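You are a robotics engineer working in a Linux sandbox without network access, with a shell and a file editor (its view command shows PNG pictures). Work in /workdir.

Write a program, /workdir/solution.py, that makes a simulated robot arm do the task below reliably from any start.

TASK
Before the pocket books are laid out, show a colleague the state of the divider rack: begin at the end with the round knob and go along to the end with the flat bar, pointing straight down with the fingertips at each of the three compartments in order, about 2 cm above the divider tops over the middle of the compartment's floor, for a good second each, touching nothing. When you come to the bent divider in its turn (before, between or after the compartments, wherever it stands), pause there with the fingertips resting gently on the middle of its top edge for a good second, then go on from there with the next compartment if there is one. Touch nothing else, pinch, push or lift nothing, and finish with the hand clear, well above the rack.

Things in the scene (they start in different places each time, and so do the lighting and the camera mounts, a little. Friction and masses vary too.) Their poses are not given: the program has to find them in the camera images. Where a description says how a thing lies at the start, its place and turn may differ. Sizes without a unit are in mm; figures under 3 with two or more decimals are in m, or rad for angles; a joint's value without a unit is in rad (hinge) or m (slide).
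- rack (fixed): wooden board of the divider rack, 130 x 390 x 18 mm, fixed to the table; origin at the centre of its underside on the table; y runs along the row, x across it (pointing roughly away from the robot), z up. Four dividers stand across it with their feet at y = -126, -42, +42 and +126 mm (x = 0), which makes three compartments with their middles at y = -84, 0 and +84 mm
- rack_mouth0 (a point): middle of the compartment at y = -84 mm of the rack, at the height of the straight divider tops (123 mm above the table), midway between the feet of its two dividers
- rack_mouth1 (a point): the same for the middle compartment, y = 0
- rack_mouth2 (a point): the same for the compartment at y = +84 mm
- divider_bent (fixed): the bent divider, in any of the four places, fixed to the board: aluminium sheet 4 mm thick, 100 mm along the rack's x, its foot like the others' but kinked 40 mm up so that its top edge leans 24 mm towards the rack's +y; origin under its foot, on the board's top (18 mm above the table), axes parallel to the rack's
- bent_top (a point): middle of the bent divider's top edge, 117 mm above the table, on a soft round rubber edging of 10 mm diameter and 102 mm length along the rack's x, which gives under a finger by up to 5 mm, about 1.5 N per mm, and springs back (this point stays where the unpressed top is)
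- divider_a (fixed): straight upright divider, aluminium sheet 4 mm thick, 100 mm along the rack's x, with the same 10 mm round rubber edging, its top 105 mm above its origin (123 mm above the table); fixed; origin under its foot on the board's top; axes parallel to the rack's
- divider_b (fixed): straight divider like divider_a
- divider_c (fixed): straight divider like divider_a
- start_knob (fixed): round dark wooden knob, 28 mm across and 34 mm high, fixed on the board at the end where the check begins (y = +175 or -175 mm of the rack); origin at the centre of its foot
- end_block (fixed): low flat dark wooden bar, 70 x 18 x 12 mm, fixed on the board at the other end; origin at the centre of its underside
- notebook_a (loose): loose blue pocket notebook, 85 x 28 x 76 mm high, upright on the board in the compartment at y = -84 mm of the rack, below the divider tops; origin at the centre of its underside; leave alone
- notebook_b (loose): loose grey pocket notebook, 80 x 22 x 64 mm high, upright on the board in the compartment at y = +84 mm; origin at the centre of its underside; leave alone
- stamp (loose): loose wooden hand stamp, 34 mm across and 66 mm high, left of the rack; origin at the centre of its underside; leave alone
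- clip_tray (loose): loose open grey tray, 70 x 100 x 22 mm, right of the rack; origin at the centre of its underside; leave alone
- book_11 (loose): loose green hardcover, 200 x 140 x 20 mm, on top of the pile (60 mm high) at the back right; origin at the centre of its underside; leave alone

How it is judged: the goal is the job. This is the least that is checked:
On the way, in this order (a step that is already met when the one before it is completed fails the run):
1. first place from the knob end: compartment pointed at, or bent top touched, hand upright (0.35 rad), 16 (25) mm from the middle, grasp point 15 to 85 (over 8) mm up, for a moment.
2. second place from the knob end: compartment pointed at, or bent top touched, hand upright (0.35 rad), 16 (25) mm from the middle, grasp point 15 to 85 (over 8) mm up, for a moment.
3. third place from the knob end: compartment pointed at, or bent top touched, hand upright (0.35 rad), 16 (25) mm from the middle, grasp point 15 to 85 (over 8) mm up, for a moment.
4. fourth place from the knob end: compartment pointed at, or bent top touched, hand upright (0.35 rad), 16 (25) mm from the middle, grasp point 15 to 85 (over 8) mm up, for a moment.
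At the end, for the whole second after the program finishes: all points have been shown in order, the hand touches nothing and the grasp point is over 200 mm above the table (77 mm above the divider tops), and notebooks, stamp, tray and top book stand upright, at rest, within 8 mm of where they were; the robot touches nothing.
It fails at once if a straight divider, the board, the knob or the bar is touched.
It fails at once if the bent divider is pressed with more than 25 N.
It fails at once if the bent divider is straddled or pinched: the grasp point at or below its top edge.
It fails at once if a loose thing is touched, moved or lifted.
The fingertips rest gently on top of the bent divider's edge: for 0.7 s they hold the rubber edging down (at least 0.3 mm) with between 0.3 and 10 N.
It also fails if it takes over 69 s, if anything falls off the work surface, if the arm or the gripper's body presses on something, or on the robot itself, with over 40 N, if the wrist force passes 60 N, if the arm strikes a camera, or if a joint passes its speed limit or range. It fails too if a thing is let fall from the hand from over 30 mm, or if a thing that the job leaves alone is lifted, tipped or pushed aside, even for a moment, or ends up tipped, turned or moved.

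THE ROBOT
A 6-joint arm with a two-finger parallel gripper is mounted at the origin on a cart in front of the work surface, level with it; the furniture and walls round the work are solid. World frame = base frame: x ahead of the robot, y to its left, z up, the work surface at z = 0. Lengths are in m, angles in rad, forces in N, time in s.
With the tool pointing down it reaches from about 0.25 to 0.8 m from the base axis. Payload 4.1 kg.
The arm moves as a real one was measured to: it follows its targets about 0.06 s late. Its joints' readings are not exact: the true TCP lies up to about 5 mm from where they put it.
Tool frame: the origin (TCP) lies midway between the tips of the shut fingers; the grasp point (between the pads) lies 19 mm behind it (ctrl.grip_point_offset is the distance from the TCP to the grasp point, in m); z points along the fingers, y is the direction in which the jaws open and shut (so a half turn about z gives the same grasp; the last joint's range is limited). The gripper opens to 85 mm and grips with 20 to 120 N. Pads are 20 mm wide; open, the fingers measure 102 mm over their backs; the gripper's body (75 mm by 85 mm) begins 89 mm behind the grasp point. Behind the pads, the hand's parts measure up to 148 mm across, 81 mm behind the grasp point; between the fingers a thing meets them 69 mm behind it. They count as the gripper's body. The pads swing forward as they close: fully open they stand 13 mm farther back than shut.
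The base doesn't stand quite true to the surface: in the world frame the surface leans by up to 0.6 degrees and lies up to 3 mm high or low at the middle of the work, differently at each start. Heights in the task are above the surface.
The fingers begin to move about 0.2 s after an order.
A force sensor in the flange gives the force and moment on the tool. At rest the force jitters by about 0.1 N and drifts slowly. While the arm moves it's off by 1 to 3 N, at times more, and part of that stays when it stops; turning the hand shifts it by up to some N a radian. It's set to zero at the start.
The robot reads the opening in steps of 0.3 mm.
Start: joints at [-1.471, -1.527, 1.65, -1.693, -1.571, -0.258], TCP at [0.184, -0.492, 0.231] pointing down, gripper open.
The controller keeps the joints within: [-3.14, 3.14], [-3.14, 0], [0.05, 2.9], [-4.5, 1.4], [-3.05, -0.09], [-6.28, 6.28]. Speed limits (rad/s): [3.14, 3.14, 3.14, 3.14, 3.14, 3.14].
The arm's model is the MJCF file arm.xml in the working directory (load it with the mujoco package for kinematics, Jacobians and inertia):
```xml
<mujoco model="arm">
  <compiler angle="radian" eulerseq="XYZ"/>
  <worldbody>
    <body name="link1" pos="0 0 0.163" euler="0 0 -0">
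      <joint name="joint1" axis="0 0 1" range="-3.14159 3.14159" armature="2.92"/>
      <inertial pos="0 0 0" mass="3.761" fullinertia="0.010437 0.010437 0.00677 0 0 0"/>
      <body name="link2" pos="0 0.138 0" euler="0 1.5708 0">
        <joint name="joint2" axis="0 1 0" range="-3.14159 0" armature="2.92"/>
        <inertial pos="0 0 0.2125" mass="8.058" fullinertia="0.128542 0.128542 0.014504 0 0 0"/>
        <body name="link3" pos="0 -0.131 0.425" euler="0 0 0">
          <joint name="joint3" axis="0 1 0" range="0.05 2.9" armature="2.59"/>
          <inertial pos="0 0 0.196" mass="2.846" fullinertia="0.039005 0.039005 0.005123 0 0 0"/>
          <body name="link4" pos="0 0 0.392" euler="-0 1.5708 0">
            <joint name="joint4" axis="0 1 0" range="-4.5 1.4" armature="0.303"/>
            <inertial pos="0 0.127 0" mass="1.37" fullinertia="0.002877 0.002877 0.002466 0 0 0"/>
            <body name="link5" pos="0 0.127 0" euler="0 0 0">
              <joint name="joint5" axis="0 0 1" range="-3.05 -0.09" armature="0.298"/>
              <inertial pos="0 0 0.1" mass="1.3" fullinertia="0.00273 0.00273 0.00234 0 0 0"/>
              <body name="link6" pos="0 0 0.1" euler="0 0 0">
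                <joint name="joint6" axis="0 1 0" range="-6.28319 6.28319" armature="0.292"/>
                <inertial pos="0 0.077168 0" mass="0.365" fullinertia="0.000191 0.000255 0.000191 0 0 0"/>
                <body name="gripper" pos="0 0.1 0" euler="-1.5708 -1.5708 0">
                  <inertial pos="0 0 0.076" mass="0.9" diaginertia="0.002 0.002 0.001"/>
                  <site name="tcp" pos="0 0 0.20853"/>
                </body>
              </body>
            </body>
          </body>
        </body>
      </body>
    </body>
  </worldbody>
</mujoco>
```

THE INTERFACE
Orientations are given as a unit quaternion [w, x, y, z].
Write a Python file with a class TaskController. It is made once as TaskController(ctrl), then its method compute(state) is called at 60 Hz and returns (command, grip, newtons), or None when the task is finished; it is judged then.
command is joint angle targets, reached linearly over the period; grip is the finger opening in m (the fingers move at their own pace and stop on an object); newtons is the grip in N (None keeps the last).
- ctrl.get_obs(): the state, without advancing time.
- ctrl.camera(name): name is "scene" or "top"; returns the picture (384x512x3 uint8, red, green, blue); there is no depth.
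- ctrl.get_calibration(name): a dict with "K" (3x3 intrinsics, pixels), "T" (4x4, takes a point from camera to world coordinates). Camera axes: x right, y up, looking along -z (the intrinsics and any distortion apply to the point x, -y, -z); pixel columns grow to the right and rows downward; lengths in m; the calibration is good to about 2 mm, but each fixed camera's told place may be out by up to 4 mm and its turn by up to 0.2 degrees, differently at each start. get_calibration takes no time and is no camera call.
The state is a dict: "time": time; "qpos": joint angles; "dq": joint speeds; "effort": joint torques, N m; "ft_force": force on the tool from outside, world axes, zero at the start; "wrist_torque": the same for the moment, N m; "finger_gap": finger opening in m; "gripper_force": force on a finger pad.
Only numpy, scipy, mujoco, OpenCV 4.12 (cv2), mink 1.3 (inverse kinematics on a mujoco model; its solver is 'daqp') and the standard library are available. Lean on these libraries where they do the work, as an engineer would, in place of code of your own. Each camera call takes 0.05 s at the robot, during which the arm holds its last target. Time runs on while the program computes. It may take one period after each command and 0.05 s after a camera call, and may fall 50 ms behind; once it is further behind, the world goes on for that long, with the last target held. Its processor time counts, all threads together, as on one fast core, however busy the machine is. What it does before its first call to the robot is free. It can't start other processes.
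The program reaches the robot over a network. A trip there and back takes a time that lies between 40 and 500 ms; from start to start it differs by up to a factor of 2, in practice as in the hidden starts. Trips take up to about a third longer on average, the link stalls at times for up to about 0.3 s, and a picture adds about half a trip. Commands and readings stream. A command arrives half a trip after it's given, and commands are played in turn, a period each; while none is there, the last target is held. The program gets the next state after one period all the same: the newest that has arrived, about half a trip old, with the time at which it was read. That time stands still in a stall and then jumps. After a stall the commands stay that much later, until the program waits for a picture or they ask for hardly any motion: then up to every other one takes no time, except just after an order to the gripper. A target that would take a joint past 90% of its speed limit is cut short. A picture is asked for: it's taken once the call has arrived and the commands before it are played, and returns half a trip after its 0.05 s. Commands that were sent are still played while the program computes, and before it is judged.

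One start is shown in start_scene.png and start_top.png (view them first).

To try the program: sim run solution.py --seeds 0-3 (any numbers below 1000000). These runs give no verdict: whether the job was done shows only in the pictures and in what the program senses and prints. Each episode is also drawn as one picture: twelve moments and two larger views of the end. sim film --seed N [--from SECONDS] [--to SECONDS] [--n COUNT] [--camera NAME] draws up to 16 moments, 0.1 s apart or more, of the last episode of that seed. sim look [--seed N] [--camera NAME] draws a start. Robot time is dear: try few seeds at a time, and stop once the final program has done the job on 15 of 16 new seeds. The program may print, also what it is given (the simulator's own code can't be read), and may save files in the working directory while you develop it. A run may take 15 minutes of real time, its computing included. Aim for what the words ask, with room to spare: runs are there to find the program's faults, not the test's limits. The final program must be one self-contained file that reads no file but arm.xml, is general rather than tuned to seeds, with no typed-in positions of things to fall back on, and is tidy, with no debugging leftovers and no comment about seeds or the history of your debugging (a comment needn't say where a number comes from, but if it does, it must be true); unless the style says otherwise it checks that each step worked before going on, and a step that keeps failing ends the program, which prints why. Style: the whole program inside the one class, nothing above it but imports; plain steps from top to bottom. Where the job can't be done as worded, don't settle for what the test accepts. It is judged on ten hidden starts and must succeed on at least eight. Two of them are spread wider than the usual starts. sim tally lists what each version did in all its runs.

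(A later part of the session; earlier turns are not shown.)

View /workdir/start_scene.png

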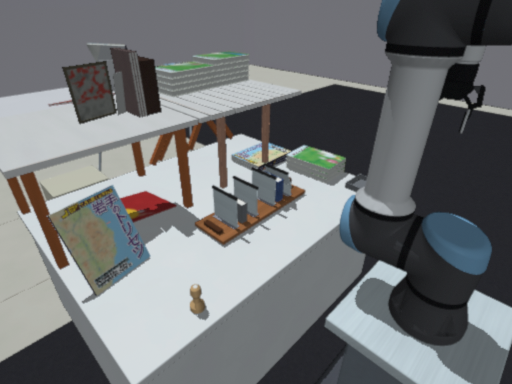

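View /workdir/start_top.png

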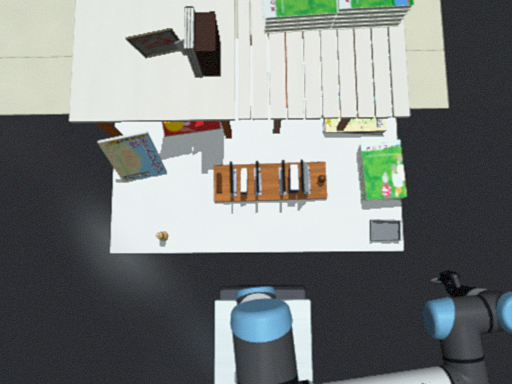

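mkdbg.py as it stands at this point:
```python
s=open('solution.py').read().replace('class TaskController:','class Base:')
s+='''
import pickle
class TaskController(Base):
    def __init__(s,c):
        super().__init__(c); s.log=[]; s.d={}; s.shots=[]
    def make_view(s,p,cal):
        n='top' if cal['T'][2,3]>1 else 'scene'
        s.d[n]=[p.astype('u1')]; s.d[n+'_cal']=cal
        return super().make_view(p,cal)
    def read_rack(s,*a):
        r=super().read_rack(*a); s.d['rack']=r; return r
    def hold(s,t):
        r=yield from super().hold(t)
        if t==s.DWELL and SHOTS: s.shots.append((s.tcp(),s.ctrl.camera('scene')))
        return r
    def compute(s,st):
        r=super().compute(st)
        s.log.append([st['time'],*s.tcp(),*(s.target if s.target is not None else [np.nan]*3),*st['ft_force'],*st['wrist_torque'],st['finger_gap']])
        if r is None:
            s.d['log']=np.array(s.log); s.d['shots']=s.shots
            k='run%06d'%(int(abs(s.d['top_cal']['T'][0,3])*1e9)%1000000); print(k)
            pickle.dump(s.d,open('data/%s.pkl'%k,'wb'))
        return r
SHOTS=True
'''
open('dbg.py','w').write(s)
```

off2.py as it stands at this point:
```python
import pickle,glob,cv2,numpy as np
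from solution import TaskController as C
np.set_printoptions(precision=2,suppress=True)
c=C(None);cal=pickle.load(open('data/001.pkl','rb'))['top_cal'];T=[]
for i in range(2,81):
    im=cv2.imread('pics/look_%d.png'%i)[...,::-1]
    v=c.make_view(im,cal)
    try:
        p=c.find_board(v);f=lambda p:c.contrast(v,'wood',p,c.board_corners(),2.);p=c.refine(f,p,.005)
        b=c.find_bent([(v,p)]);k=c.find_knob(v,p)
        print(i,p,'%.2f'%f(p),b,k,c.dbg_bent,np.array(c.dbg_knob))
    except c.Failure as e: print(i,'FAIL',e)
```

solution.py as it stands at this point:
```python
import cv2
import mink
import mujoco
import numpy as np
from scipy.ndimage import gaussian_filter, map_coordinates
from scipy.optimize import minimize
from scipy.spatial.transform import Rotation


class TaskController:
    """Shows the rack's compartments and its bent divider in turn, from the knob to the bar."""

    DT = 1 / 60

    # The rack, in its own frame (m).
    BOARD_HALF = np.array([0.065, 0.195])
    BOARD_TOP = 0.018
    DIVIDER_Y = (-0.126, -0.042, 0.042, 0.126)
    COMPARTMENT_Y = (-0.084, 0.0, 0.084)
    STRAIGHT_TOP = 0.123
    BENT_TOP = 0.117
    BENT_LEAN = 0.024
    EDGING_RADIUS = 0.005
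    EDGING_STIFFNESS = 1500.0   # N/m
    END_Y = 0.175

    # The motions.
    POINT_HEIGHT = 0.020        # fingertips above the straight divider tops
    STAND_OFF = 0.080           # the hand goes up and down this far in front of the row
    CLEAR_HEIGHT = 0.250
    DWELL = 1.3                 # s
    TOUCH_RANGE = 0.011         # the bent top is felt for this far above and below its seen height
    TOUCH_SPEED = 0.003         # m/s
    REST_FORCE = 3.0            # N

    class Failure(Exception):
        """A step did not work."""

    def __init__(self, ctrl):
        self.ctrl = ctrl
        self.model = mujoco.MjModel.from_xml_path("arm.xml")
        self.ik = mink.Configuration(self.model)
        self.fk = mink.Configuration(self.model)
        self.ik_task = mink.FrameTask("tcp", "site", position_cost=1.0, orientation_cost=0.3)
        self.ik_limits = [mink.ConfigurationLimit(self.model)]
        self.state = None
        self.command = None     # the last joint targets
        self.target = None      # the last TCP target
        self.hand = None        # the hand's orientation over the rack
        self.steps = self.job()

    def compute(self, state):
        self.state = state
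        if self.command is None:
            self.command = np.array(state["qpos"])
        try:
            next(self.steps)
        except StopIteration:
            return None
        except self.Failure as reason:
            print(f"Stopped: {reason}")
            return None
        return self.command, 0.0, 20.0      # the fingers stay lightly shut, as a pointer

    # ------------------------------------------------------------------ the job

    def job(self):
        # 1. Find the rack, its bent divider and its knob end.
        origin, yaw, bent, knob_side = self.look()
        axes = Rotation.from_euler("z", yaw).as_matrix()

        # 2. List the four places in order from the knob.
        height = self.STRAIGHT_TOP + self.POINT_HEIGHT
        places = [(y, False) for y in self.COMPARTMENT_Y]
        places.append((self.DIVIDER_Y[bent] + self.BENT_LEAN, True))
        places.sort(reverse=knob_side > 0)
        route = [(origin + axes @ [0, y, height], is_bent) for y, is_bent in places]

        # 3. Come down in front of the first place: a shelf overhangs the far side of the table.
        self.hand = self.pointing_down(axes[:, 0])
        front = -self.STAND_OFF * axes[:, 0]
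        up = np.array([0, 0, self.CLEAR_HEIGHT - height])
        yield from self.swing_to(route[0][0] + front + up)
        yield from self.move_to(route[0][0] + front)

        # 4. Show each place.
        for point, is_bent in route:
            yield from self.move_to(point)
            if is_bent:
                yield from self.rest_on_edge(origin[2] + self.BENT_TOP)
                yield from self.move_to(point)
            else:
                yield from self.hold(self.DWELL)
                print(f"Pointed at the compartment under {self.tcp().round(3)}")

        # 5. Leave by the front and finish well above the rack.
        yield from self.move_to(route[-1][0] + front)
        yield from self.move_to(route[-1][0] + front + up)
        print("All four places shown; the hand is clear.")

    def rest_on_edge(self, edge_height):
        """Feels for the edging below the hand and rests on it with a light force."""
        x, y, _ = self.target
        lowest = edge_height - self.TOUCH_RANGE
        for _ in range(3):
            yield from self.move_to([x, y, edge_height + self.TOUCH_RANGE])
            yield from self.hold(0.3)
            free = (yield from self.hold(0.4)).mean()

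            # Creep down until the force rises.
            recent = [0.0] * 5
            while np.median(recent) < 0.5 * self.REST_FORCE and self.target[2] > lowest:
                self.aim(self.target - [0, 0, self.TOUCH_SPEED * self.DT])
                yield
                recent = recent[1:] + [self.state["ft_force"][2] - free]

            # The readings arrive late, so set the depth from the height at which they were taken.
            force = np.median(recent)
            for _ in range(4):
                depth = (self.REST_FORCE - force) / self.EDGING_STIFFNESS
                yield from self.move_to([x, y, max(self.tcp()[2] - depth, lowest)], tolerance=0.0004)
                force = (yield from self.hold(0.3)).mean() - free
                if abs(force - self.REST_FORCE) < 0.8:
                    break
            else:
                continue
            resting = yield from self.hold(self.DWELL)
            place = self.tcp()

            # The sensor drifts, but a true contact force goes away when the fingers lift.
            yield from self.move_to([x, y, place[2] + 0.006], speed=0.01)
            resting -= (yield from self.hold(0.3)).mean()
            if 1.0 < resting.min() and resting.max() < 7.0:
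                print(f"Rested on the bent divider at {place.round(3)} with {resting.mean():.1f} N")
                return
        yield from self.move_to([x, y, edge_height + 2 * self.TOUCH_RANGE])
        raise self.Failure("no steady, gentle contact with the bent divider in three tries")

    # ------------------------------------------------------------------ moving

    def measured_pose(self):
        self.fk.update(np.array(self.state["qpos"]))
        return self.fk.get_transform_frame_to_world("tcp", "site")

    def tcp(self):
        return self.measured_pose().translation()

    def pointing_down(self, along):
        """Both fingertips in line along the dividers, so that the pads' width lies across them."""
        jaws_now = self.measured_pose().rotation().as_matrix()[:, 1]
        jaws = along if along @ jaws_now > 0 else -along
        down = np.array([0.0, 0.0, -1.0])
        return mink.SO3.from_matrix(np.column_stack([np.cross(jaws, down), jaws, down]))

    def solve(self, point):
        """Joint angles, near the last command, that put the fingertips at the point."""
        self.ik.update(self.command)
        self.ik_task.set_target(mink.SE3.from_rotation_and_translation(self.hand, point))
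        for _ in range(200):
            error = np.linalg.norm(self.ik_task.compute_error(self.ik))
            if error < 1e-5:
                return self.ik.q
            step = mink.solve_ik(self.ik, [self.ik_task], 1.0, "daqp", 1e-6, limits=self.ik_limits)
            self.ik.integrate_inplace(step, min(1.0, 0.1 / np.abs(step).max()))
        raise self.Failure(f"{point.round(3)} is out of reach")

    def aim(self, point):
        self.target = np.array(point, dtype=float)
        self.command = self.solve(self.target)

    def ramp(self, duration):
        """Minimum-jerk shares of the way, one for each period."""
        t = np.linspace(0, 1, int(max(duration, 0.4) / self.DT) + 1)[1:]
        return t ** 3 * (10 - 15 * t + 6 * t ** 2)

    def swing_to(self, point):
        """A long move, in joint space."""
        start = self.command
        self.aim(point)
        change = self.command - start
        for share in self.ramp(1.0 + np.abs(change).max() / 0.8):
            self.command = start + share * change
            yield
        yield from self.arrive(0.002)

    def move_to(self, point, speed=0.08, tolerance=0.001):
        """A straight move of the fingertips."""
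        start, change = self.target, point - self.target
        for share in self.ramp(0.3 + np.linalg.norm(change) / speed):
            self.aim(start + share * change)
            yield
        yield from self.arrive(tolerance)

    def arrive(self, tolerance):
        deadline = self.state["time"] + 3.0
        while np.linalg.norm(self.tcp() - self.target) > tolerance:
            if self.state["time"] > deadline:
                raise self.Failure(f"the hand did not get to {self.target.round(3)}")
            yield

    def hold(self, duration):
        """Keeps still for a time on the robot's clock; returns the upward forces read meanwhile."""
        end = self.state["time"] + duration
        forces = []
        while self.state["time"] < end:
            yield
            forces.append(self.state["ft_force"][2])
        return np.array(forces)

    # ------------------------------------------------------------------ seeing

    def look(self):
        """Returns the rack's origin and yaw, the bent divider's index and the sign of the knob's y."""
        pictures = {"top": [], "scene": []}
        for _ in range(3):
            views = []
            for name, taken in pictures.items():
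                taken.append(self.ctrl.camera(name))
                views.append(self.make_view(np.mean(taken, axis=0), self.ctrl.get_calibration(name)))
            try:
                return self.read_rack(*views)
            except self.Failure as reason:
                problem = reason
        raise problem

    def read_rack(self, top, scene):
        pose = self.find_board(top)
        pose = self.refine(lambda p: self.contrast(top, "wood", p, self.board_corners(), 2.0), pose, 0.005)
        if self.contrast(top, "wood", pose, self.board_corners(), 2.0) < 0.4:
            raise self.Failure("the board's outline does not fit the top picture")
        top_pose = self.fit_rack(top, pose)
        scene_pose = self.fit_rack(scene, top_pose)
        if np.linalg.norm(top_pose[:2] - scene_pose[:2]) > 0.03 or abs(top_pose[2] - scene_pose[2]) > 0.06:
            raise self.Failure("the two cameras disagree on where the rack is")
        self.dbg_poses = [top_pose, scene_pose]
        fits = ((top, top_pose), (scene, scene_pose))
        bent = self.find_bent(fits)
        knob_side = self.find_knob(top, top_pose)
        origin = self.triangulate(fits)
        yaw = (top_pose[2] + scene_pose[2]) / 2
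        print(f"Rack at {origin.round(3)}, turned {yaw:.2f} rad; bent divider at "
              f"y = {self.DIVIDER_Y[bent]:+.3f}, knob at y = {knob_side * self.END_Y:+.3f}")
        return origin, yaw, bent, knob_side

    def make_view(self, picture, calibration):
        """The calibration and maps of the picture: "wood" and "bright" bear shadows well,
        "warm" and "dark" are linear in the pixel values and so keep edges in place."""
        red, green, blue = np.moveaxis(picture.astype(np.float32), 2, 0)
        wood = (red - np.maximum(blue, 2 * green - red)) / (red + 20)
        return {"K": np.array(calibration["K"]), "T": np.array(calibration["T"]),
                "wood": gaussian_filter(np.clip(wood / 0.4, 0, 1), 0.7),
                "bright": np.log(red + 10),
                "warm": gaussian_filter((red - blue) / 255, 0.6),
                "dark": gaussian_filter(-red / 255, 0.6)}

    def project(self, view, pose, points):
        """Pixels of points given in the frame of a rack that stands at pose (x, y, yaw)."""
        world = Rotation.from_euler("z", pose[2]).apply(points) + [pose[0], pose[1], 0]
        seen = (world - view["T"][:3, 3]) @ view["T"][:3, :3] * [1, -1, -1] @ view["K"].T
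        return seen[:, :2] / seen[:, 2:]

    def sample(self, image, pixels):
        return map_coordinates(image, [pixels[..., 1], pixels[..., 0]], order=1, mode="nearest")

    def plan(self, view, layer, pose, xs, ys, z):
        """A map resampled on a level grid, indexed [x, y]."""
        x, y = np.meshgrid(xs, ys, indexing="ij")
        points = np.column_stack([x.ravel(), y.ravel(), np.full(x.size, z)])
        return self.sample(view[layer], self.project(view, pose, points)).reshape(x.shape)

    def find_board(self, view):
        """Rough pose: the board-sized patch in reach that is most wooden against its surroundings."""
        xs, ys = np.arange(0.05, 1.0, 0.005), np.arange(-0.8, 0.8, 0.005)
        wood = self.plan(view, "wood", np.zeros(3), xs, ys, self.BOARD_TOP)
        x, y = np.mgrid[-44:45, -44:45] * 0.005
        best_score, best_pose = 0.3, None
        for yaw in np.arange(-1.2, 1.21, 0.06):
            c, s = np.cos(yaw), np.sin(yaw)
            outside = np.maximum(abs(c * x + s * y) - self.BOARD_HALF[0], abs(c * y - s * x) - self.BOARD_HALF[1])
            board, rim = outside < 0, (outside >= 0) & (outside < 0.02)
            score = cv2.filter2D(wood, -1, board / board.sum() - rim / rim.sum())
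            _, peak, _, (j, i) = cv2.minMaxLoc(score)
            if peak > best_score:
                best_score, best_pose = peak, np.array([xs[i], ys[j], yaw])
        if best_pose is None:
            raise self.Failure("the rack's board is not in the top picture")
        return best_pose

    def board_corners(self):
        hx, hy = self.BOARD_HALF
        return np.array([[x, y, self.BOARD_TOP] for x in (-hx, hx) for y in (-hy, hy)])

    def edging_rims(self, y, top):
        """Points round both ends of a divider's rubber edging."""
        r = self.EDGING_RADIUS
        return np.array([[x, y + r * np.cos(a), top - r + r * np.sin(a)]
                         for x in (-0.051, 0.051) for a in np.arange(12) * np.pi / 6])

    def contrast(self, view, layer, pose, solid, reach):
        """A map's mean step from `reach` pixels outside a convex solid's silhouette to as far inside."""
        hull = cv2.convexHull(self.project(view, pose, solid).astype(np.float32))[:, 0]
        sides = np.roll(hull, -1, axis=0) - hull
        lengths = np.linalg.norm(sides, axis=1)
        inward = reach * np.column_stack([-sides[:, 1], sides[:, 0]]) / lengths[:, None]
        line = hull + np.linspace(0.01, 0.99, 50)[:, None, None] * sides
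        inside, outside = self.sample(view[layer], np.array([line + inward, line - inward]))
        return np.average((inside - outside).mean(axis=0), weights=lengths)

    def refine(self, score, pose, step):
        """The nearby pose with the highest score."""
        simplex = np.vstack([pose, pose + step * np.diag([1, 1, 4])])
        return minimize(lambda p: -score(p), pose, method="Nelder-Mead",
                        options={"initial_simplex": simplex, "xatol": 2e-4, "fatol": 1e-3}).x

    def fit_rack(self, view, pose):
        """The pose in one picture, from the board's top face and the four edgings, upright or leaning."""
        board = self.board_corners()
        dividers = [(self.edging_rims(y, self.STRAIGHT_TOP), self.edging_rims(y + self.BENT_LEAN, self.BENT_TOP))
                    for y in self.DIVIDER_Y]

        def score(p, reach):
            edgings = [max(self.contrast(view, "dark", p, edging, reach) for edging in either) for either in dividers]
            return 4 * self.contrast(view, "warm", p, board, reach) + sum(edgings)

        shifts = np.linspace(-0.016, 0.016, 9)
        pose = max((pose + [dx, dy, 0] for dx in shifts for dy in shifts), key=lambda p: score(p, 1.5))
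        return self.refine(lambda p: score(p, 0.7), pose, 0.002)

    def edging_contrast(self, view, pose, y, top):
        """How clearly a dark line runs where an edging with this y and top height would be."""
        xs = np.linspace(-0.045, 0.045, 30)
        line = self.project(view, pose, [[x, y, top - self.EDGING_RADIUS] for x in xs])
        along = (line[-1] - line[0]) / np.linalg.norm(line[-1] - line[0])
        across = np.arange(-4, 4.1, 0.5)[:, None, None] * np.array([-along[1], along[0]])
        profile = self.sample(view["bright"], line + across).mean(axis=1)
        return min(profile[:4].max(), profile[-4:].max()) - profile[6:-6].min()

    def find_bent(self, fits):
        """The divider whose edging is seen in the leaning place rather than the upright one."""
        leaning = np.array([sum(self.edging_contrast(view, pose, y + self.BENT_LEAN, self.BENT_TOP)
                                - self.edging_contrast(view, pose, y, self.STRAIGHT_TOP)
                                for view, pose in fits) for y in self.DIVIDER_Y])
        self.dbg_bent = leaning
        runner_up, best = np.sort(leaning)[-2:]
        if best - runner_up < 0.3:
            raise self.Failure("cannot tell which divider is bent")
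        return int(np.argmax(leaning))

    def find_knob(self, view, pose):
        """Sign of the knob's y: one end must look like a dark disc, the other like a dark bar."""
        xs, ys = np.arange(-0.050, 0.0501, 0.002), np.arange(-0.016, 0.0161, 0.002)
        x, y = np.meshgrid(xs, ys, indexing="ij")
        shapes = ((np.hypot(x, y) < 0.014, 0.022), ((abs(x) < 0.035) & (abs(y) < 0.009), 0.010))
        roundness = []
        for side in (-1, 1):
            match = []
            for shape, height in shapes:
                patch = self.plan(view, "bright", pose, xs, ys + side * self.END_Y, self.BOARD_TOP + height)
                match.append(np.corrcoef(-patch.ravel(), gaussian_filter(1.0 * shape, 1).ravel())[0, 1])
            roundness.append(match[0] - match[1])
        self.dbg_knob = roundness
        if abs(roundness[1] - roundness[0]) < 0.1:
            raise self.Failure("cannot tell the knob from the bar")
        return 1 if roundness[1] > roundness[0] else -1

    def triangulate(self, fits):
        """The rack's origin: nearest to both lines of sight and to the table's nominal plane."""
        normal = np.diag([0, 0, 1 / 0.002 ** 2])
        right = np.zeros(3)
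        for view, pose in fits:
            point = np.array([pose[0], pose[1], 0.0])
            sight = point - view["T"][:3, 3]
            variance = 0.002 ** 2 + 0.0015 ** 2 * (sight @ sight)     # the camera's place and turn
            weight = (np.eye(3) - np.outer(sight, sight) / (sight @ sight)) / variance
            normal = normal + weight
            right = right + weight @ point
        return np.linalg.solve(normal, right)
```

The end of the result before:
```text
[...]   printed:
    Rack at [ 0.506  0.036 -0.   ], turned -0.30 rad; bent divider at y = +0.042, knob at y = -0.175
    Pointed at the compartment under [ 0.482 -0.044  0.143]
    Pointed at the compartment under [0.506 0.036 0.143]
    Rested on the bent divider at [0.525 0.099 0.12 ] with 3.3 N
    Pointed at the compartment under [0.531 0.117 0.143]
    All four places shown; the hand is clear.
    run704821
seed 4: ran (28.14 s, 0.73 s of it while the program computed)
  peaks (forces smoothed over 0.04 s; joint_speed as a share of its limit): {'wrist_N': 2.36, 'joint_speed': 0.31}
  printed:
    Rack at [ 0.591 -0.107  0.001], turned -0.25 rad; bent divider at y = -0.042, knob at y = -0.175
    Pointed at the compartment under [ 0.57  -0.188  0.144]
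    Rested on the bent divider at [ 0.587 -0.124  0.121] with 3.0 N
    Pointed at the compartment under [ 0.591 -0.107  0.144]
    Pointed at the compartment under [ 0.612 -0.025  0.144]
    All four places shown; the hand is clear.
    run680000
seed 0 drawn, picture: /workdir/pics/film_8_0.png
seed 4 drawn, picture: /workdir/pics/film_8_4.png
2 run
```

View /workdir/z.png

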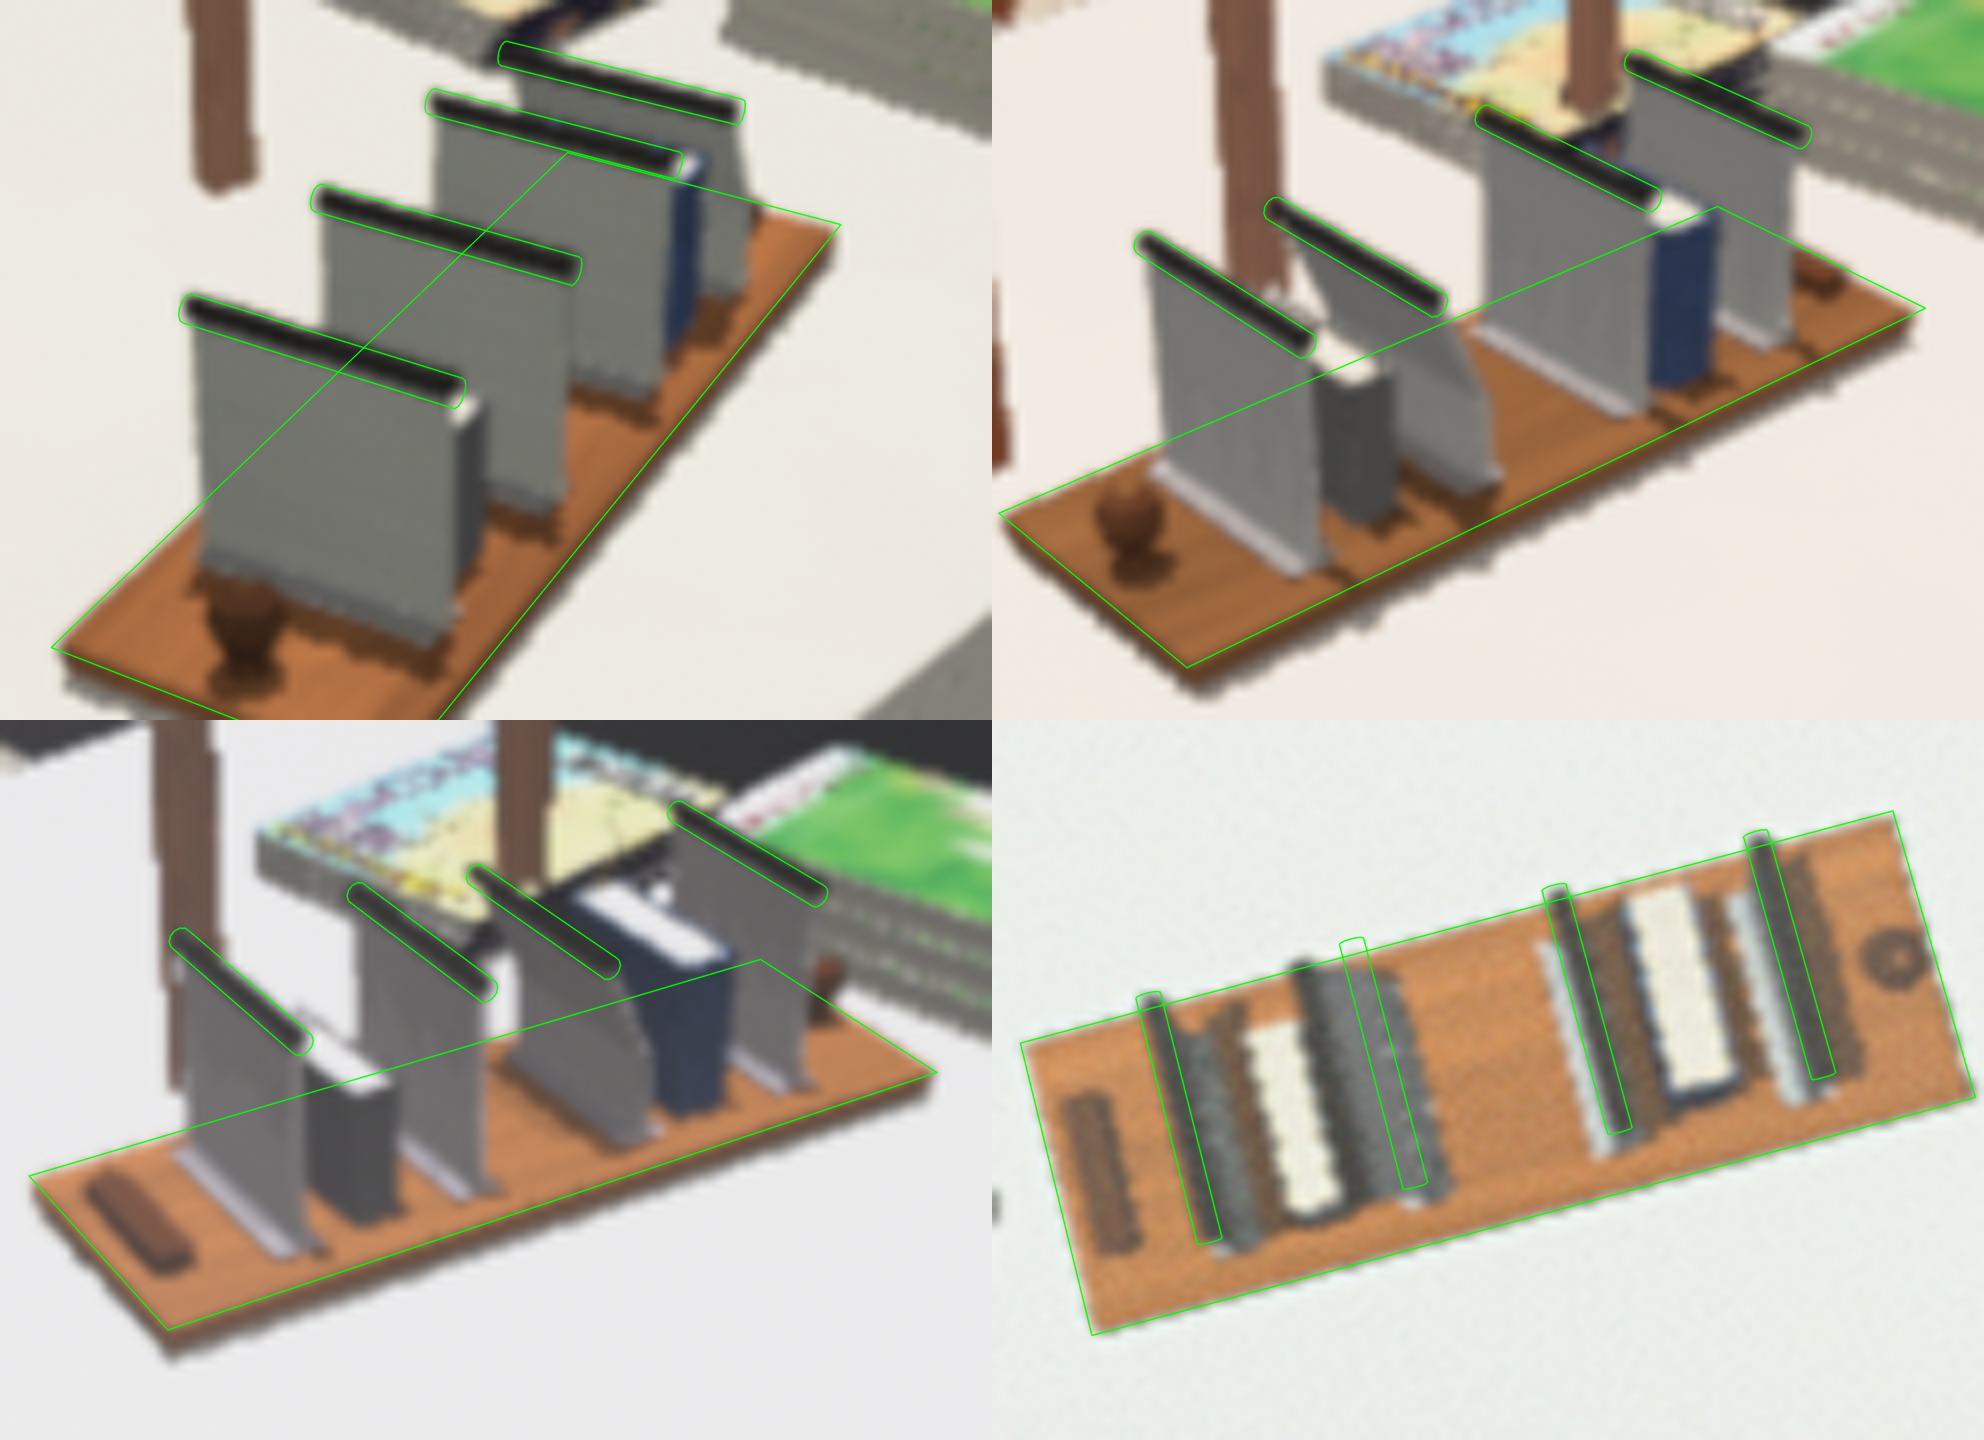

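```bash
cd /workdir; cat > ana.py <<'E'
import pickle,sys,cv2,numpy as np
from solution import TaskController as C
c=C(None);rows=[];S=5
for k in sys.argv[1:]:
    d=pickle.load(open('data/run%s.pkl'%k,'rb'));L=d['log'];v=c.make_view(d['scene'][0],d['scene_cal']);r=[]
    for p,im in d['shots'][:4]:
        u=c.project(v,np.zeros(3),[p])[0];m=np.round(u).astype(int)-[35,40]
        z=cv2.resize(im[m[1]:m[1]+70,m[0]:m[0]+70],None,fx=S,fy=S,interpolation=cv2.INTER_CUBIC)
        cv2.drawMarker(z,tuple(np.round((u-m+.5)*S-.5).astype(int).tolist()),(255,0,0),cv2.MARKER_CROSS,12);r.append(z)
    while len(r)<4:r.append(np.zeros((350,350,3),'u1'))
    g=np.full((350,700,3),255,'u1')
    for f in range(-4,9):cv2.line(g,(0,230-25*f),(700,230-25*f),(220,220,220) if f else (0,0,0))
    for y,col in((L[:,7],(255,150,150)),(L[:,8],(100,200,100)),(L[:,9],(0,0,255)),((L[:,3]-.117)*200,(200,120,0))):
        cv2.polylines(g,[np.c_[L[:,0]*20,230-25*y].astype('i4')],False,col)
    rows.append(np.hstack(r+[g]))
cv2.imwrite('z.png',np.vstack(rows)[...,::-1])
E
python3 ana.py 704821 680000
```

View /workdir/z.png

View /workdir/pics/film_8_4.png

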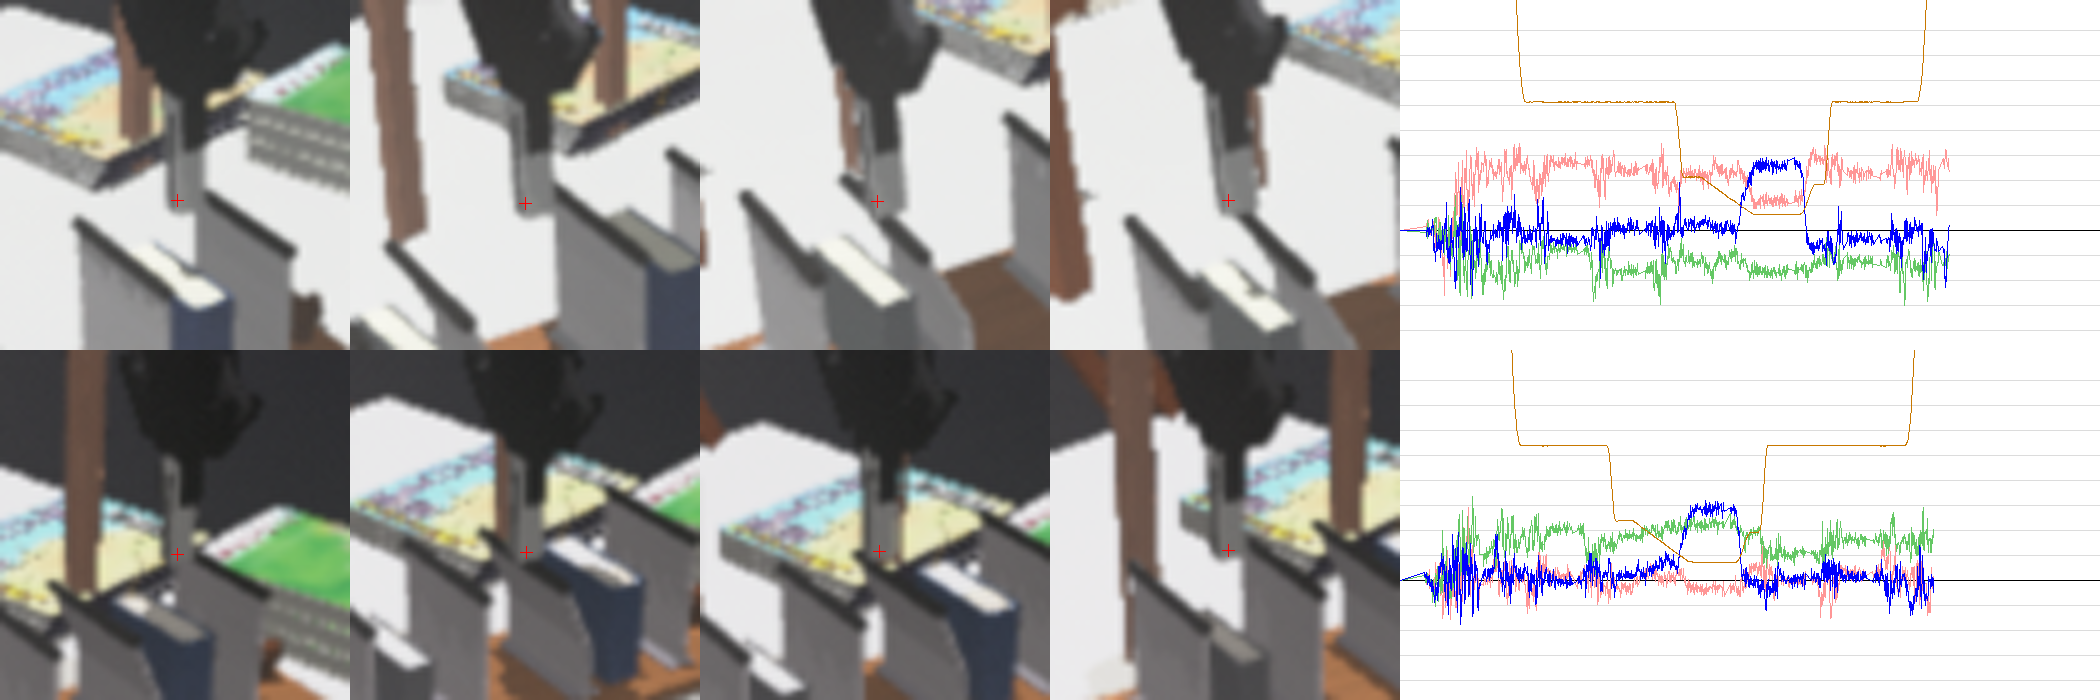

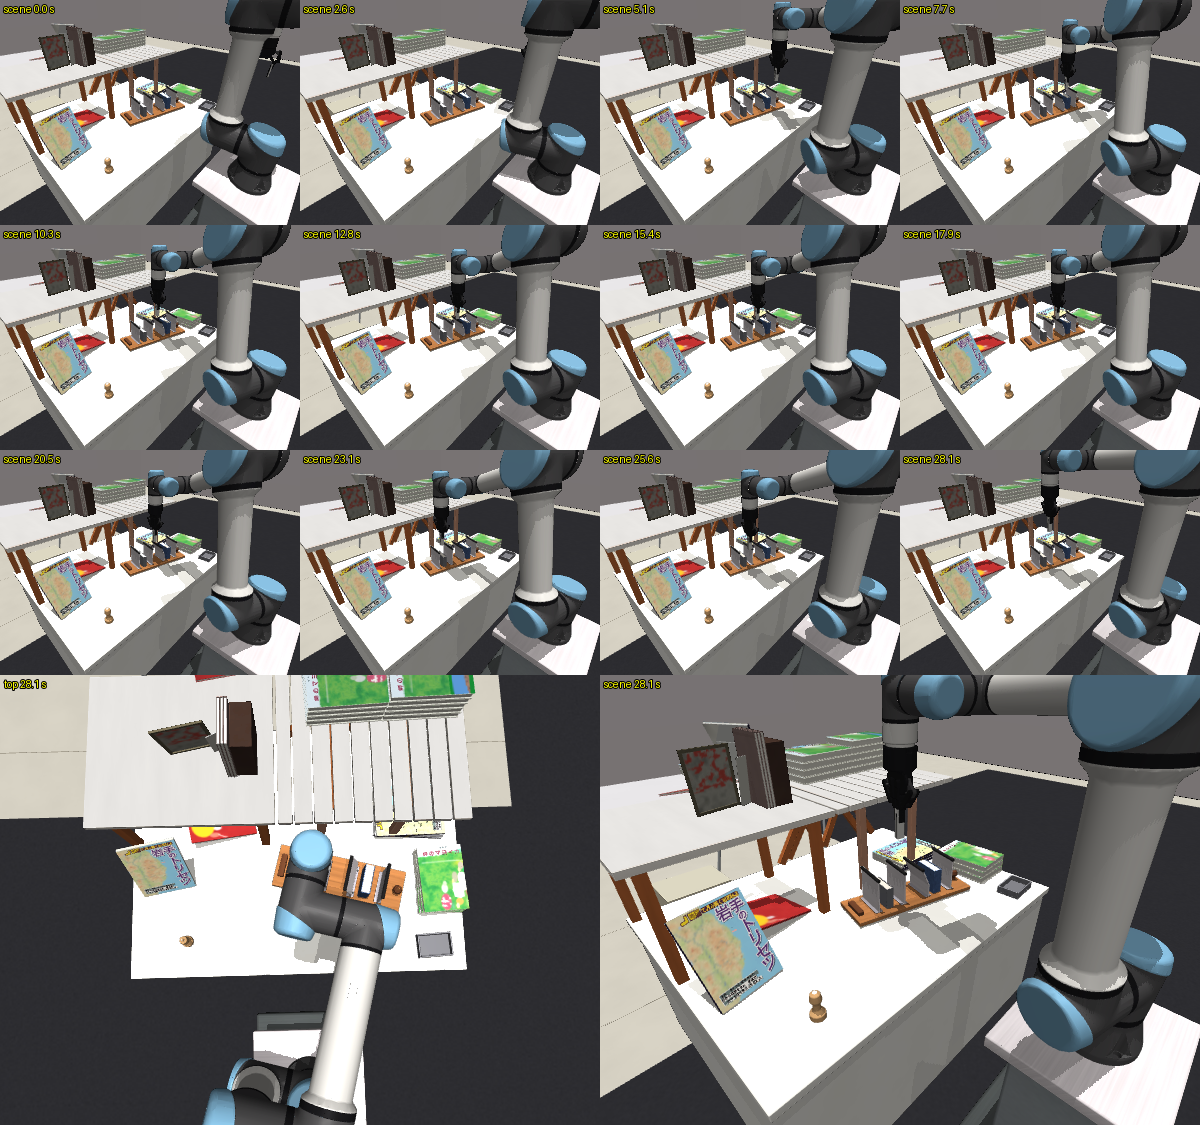

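```bash
cd /workdir; for s in $(seq 81 160); do sim look --seed $s --camera top; done >/dev/null
cat > off3.py <<'E'
import pickle,glob,cv2,numpy as np
from solution import TaskController as C
np.set_printoptions(precision=3,suppress=True)
c=C(None);d=pickle.load(open('data/001.pkl','rb'));cal=d['top_cal']
def edge(v):
    xs=np.arange(.24,.40,.001);ys=np.linspace(-.35,.35,40)
    b=c.plan(v,'bright',np.zeros(3),xs,ys,0);e=xs[np.argmax(np.diff(b,axis=0),0)]
    p=np.polyfit(ys,e,1)
    for _ in range(3):
        k=abs(np.polyval(p,ys)-e)<=max(.002,np.median(abs(np.polyval(p,ys)-e)));p=np.polyfit(ys[k],e[k],1)
    return p
E=[]
for f in sorted(glob.glob('data/???.pkl')):
    q=pickle.load(open(f,'rb'));E.append(edge(c.make_view(q['top'][0],q['top_cal'])))
print(np.array(E));e0=np.mean(E,0);R=[]
for i in range(3,161):
    v=c.make_view(cv2.imread('pics/look_%d.png'%i)[...,::-1],cal)
    try:
        p=c.find_board(v);p=c.refine(lambda p:c.contrast(v,'wood',p,c.board_corners(),2.),p,.005)
        k=c.find_knob(v,p);kn=abs(np.diff(c.dbg_knob)[0])
        try:c.find_bent([(v,p)])
        except c.Failure: print(i,'bent unclear in top alone',c.dbg_bent)
        b=np.argmax(c.dbg_bent);e=edge(v)
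        x=p[0]-np.polyval(e-e0,p[1]);yaw=p[2]+e[0]-e0[0]
        R.append([i,x,p[1],yaw,b,k,kn,max(x-np.sin(yaw)*y for y in(-.084,.084,c.DIVIDER_Y[b]+.024))])
    except c.Failure as e: print(i,'FAIL',e)
R=np.array(R);print(R.min(0),R.max(0));print(R[np.argsort(-R[:,-1])[:12]]);print(R[np.argsort(R[:,6])[:6]])
E
python3 off3.py
```

```text
[[-0.001  0.304]
 [ 0.002  0.31 ]
 [-0.001  0.304]
 [-0.006  0.306]
 [ 0.003  0.302]
 [-0.     0.301]]
35 bent unclear in top alone [ 0.074 -0.364  0.363 -0.393]
121 bent unclear in top alone [-0.644  0.345  0.022  0.456]
[ 3.     0.408 -0.107 -0.301  0.    -1.     0.311  0.42 ] [160.      0.596   0.154   0.3     3.      1.      1.127   0.613]
[[  4.      0.592  -0.082  -0.253   1.     -1.      1.044   0.613]
 [ 48.      0.595   0.072   0.117   0.     -1.      0.774   0.607]
 [154.      0.576   0.118  -0.183   3.     -1.      0.707   0.603]
 [ 95.      0.596  -0.031  -0.073   2.     -1.      0.993   0.603]
 [140.      0.576   0.121  -0.171   3.     -1.      0.581   0.602]
 [130.      0.592  -0.044  -0.063   3.     -1.      0.849   0.601]
 [ 77.      0.584   0.022  -0.106   3.      1.      0.649   0.599]
 [ 62.      0.579   0.041  -0.127   3.      1.      0.869   0.598]
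 [ 66.      0.592   0.023   0.073   2.     -1.      0.881   0.598]
 [ 68.      0.588  -0.005   0.078   0.     -1.      0.483   0.596]
 [ 49.      0.589  -0.037   0.072   3.     -1.      0.935   0.595]
 [ 25.      0.587  -0.047  -0.086   0.     -1.      0.446   0.594]]
[[ 67.      0.504   0.032  -0.12    3.     -1.      0.311   0.522]
 [141.      0.497   0.117  -0.192   3.      1.      0.363   0.526]
 [ 30.      0.582  -0.028   0.057   1.      1.      0.37    0.587]
 [  9.      0.449   0.032   0.167   3.     -1.      0.42    0.463]
 [ 16.      0.514   0.06   -0.091   3.     -1.      0.421   0.528]
 [ 25.      0.587  -0.047  -0.086   0.     -1.      0.446   0.594]]
```

```bash
cd /workdir; cp solution.py dev_solution.py; python3 - <<'E'
import re
s=open('solution.py').read()
s=re.sub(r" *self\.dbg_.*\n","",s)
s=s.replace('''    TOUCH_RANGE = 0.011         # the bent top is felt for this far above and below its seen height
''','''    TOUCH_ABOVE = 0.016         # the bent top is felt for from this far above its seen height
    TOUCH_BELOW = 0.011         # to this far below it
''')
s=s.replace("edge_height - self.TOUCH_RANGE","edge_height - self.TOUCH_BELOW").replace("edge_height + self.TOUCH_RANGE","edge_height + self.TOUCH_ABOVE").replace("edge_height + 2 * self.TOUCH_RANGE","edge_height + self.TOUCH_ABOVE")
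s=s.replace('''    REST_FORCE = 3.0            # N
''','''    REST_FORCE = 3.0            # N
    FORCE_LIMIT = 20.0          # N
''')
s=s.replace('''        try:
            next(self.steps)
''','''        try:
            if np.linalg.norm(state["ft_force"]) > self.FORCE_LIMIT:
                raise self.Failure("the hand ran into something")
            next(self.steps)
''')
s=s.replace('''        yield from self.move_to(route[0][0] + front)
''','''        if self.state["finger_gap"] > 0.003:
            raise self.Failure("the fingers did not shut")
        yield from self.move_to(route[0][0] + front)
''')
open('solution.py','w').write(s)
E
python3 mkdbg.py; sim run dbg.py --seeds 35,121,67,48 | tee out.txt; python3 ana.py $(grep -oP 'run\K\d{6}' out.txt)
```

View /workdir/z.png

```text
seed 35: ran (30.98 s, 0.55 s of it while the program computed)
  peaks (forces smoothed over 0.04 s; joint_speed as a share of its limit): {'wrist_N': 3.19, 'joint_speed': 0.29}
  printed:
    Rack at [0.496 0.077 0.001], turned 0.27 rad; bent divider at y = +0.042, knob at y = -0.175
    Pointed at the compartment under [ 0.518 -0.004  0.144]
    Pointed at the compartment under [0.496 0.077 0.144]
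    Rested on the bent divider at [0.478 0.141 0.118] with 3.3 N
    Pointed at the compartment under [0.473 0.158 0.144]
    All four places shown; the hand is clear.
    run908085
seed 121: ran (29.23 s, 0.72 s of it while the program computed)
  peaks (forces smoothed over 0.04 s; joint_speed as a share of its limit): {'wrist_N': 2.78, 'joint_speed': 0.3}
  printed:
    Rack at [ 0.469 -0.092 -0.002], turned 0.05 rad; bent divider at y = -0.042, knob at y = +0.175
    Pointed at the compartment under [ 0.465 -0.008  0.141]
    Pointed at the compartment under [ 0.469 -0.092  0.141]
    Rested on the bent divider at [ 0.47  -0.11   0.117] with 3.1 N
    Pointed at the compartment under [ 0.473 -0.176  0.141]
    All four places shown; the hand is clear.
    run726318
seed 67: ran (31.05 s, 0.74 s of it while the program computed)
  peaks (forces smoothed over 0.04 s; joint_speed as a share of its limit): {'wrist_N': 2.9, 'joint_speed': 0.31}
  printed:
    Rack at [ 0.512  0.037 -0.001], turned -0.12 rad; bent divider at y = +0.126, knob at y = -0.175
    Pointed at the compartment under [ 0.502 -0.046  0.142]
    Pointed at the compartment under [0.512 0.037 0.142]
    Pointed at the compartment under [0.523 0.121 0.142]
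    Rested on the bent divider at [0.531 0.186 0.118] with 3.4 N
    All four places shown; the hand is clear.
    run815284
seed 48: ran (30.77 s, 0.97 s of it while the program computed)
  peaks (forces smoothed over 0.04 s; joint_speed as a share of its limit): {'wrist_N': 2.79, 'joint_speed': 0.3}
  printed:
    Rack at [ 0.603  0.059 -0.001], turned 0.12 rad; bent divider at y = -0.126, knob at y = -0.175
    Rested on the bent divider at [ 0.616 -0.042  0.116] with 3.3 N
    Pointed at the compartment under [ 0.613 -0.024  0.142]
    Pointed at the compartment under [0.603 0.059 0.142]
    Pointed at the compartment under [0.593 0.142 0.142]
    All four places shown; the hand is clear.
    run779744
seed 35 drawn, picture: /workdir/pics/film_12_35.png
seed 48 drawn, picture: /workdir/pics/film_12_48.png
seed 67 drawn, picture: /workdir/pics/film_12_67.png
seed 121 drawn, picture: /workdir/pics/film_12_121.png
4 run
```

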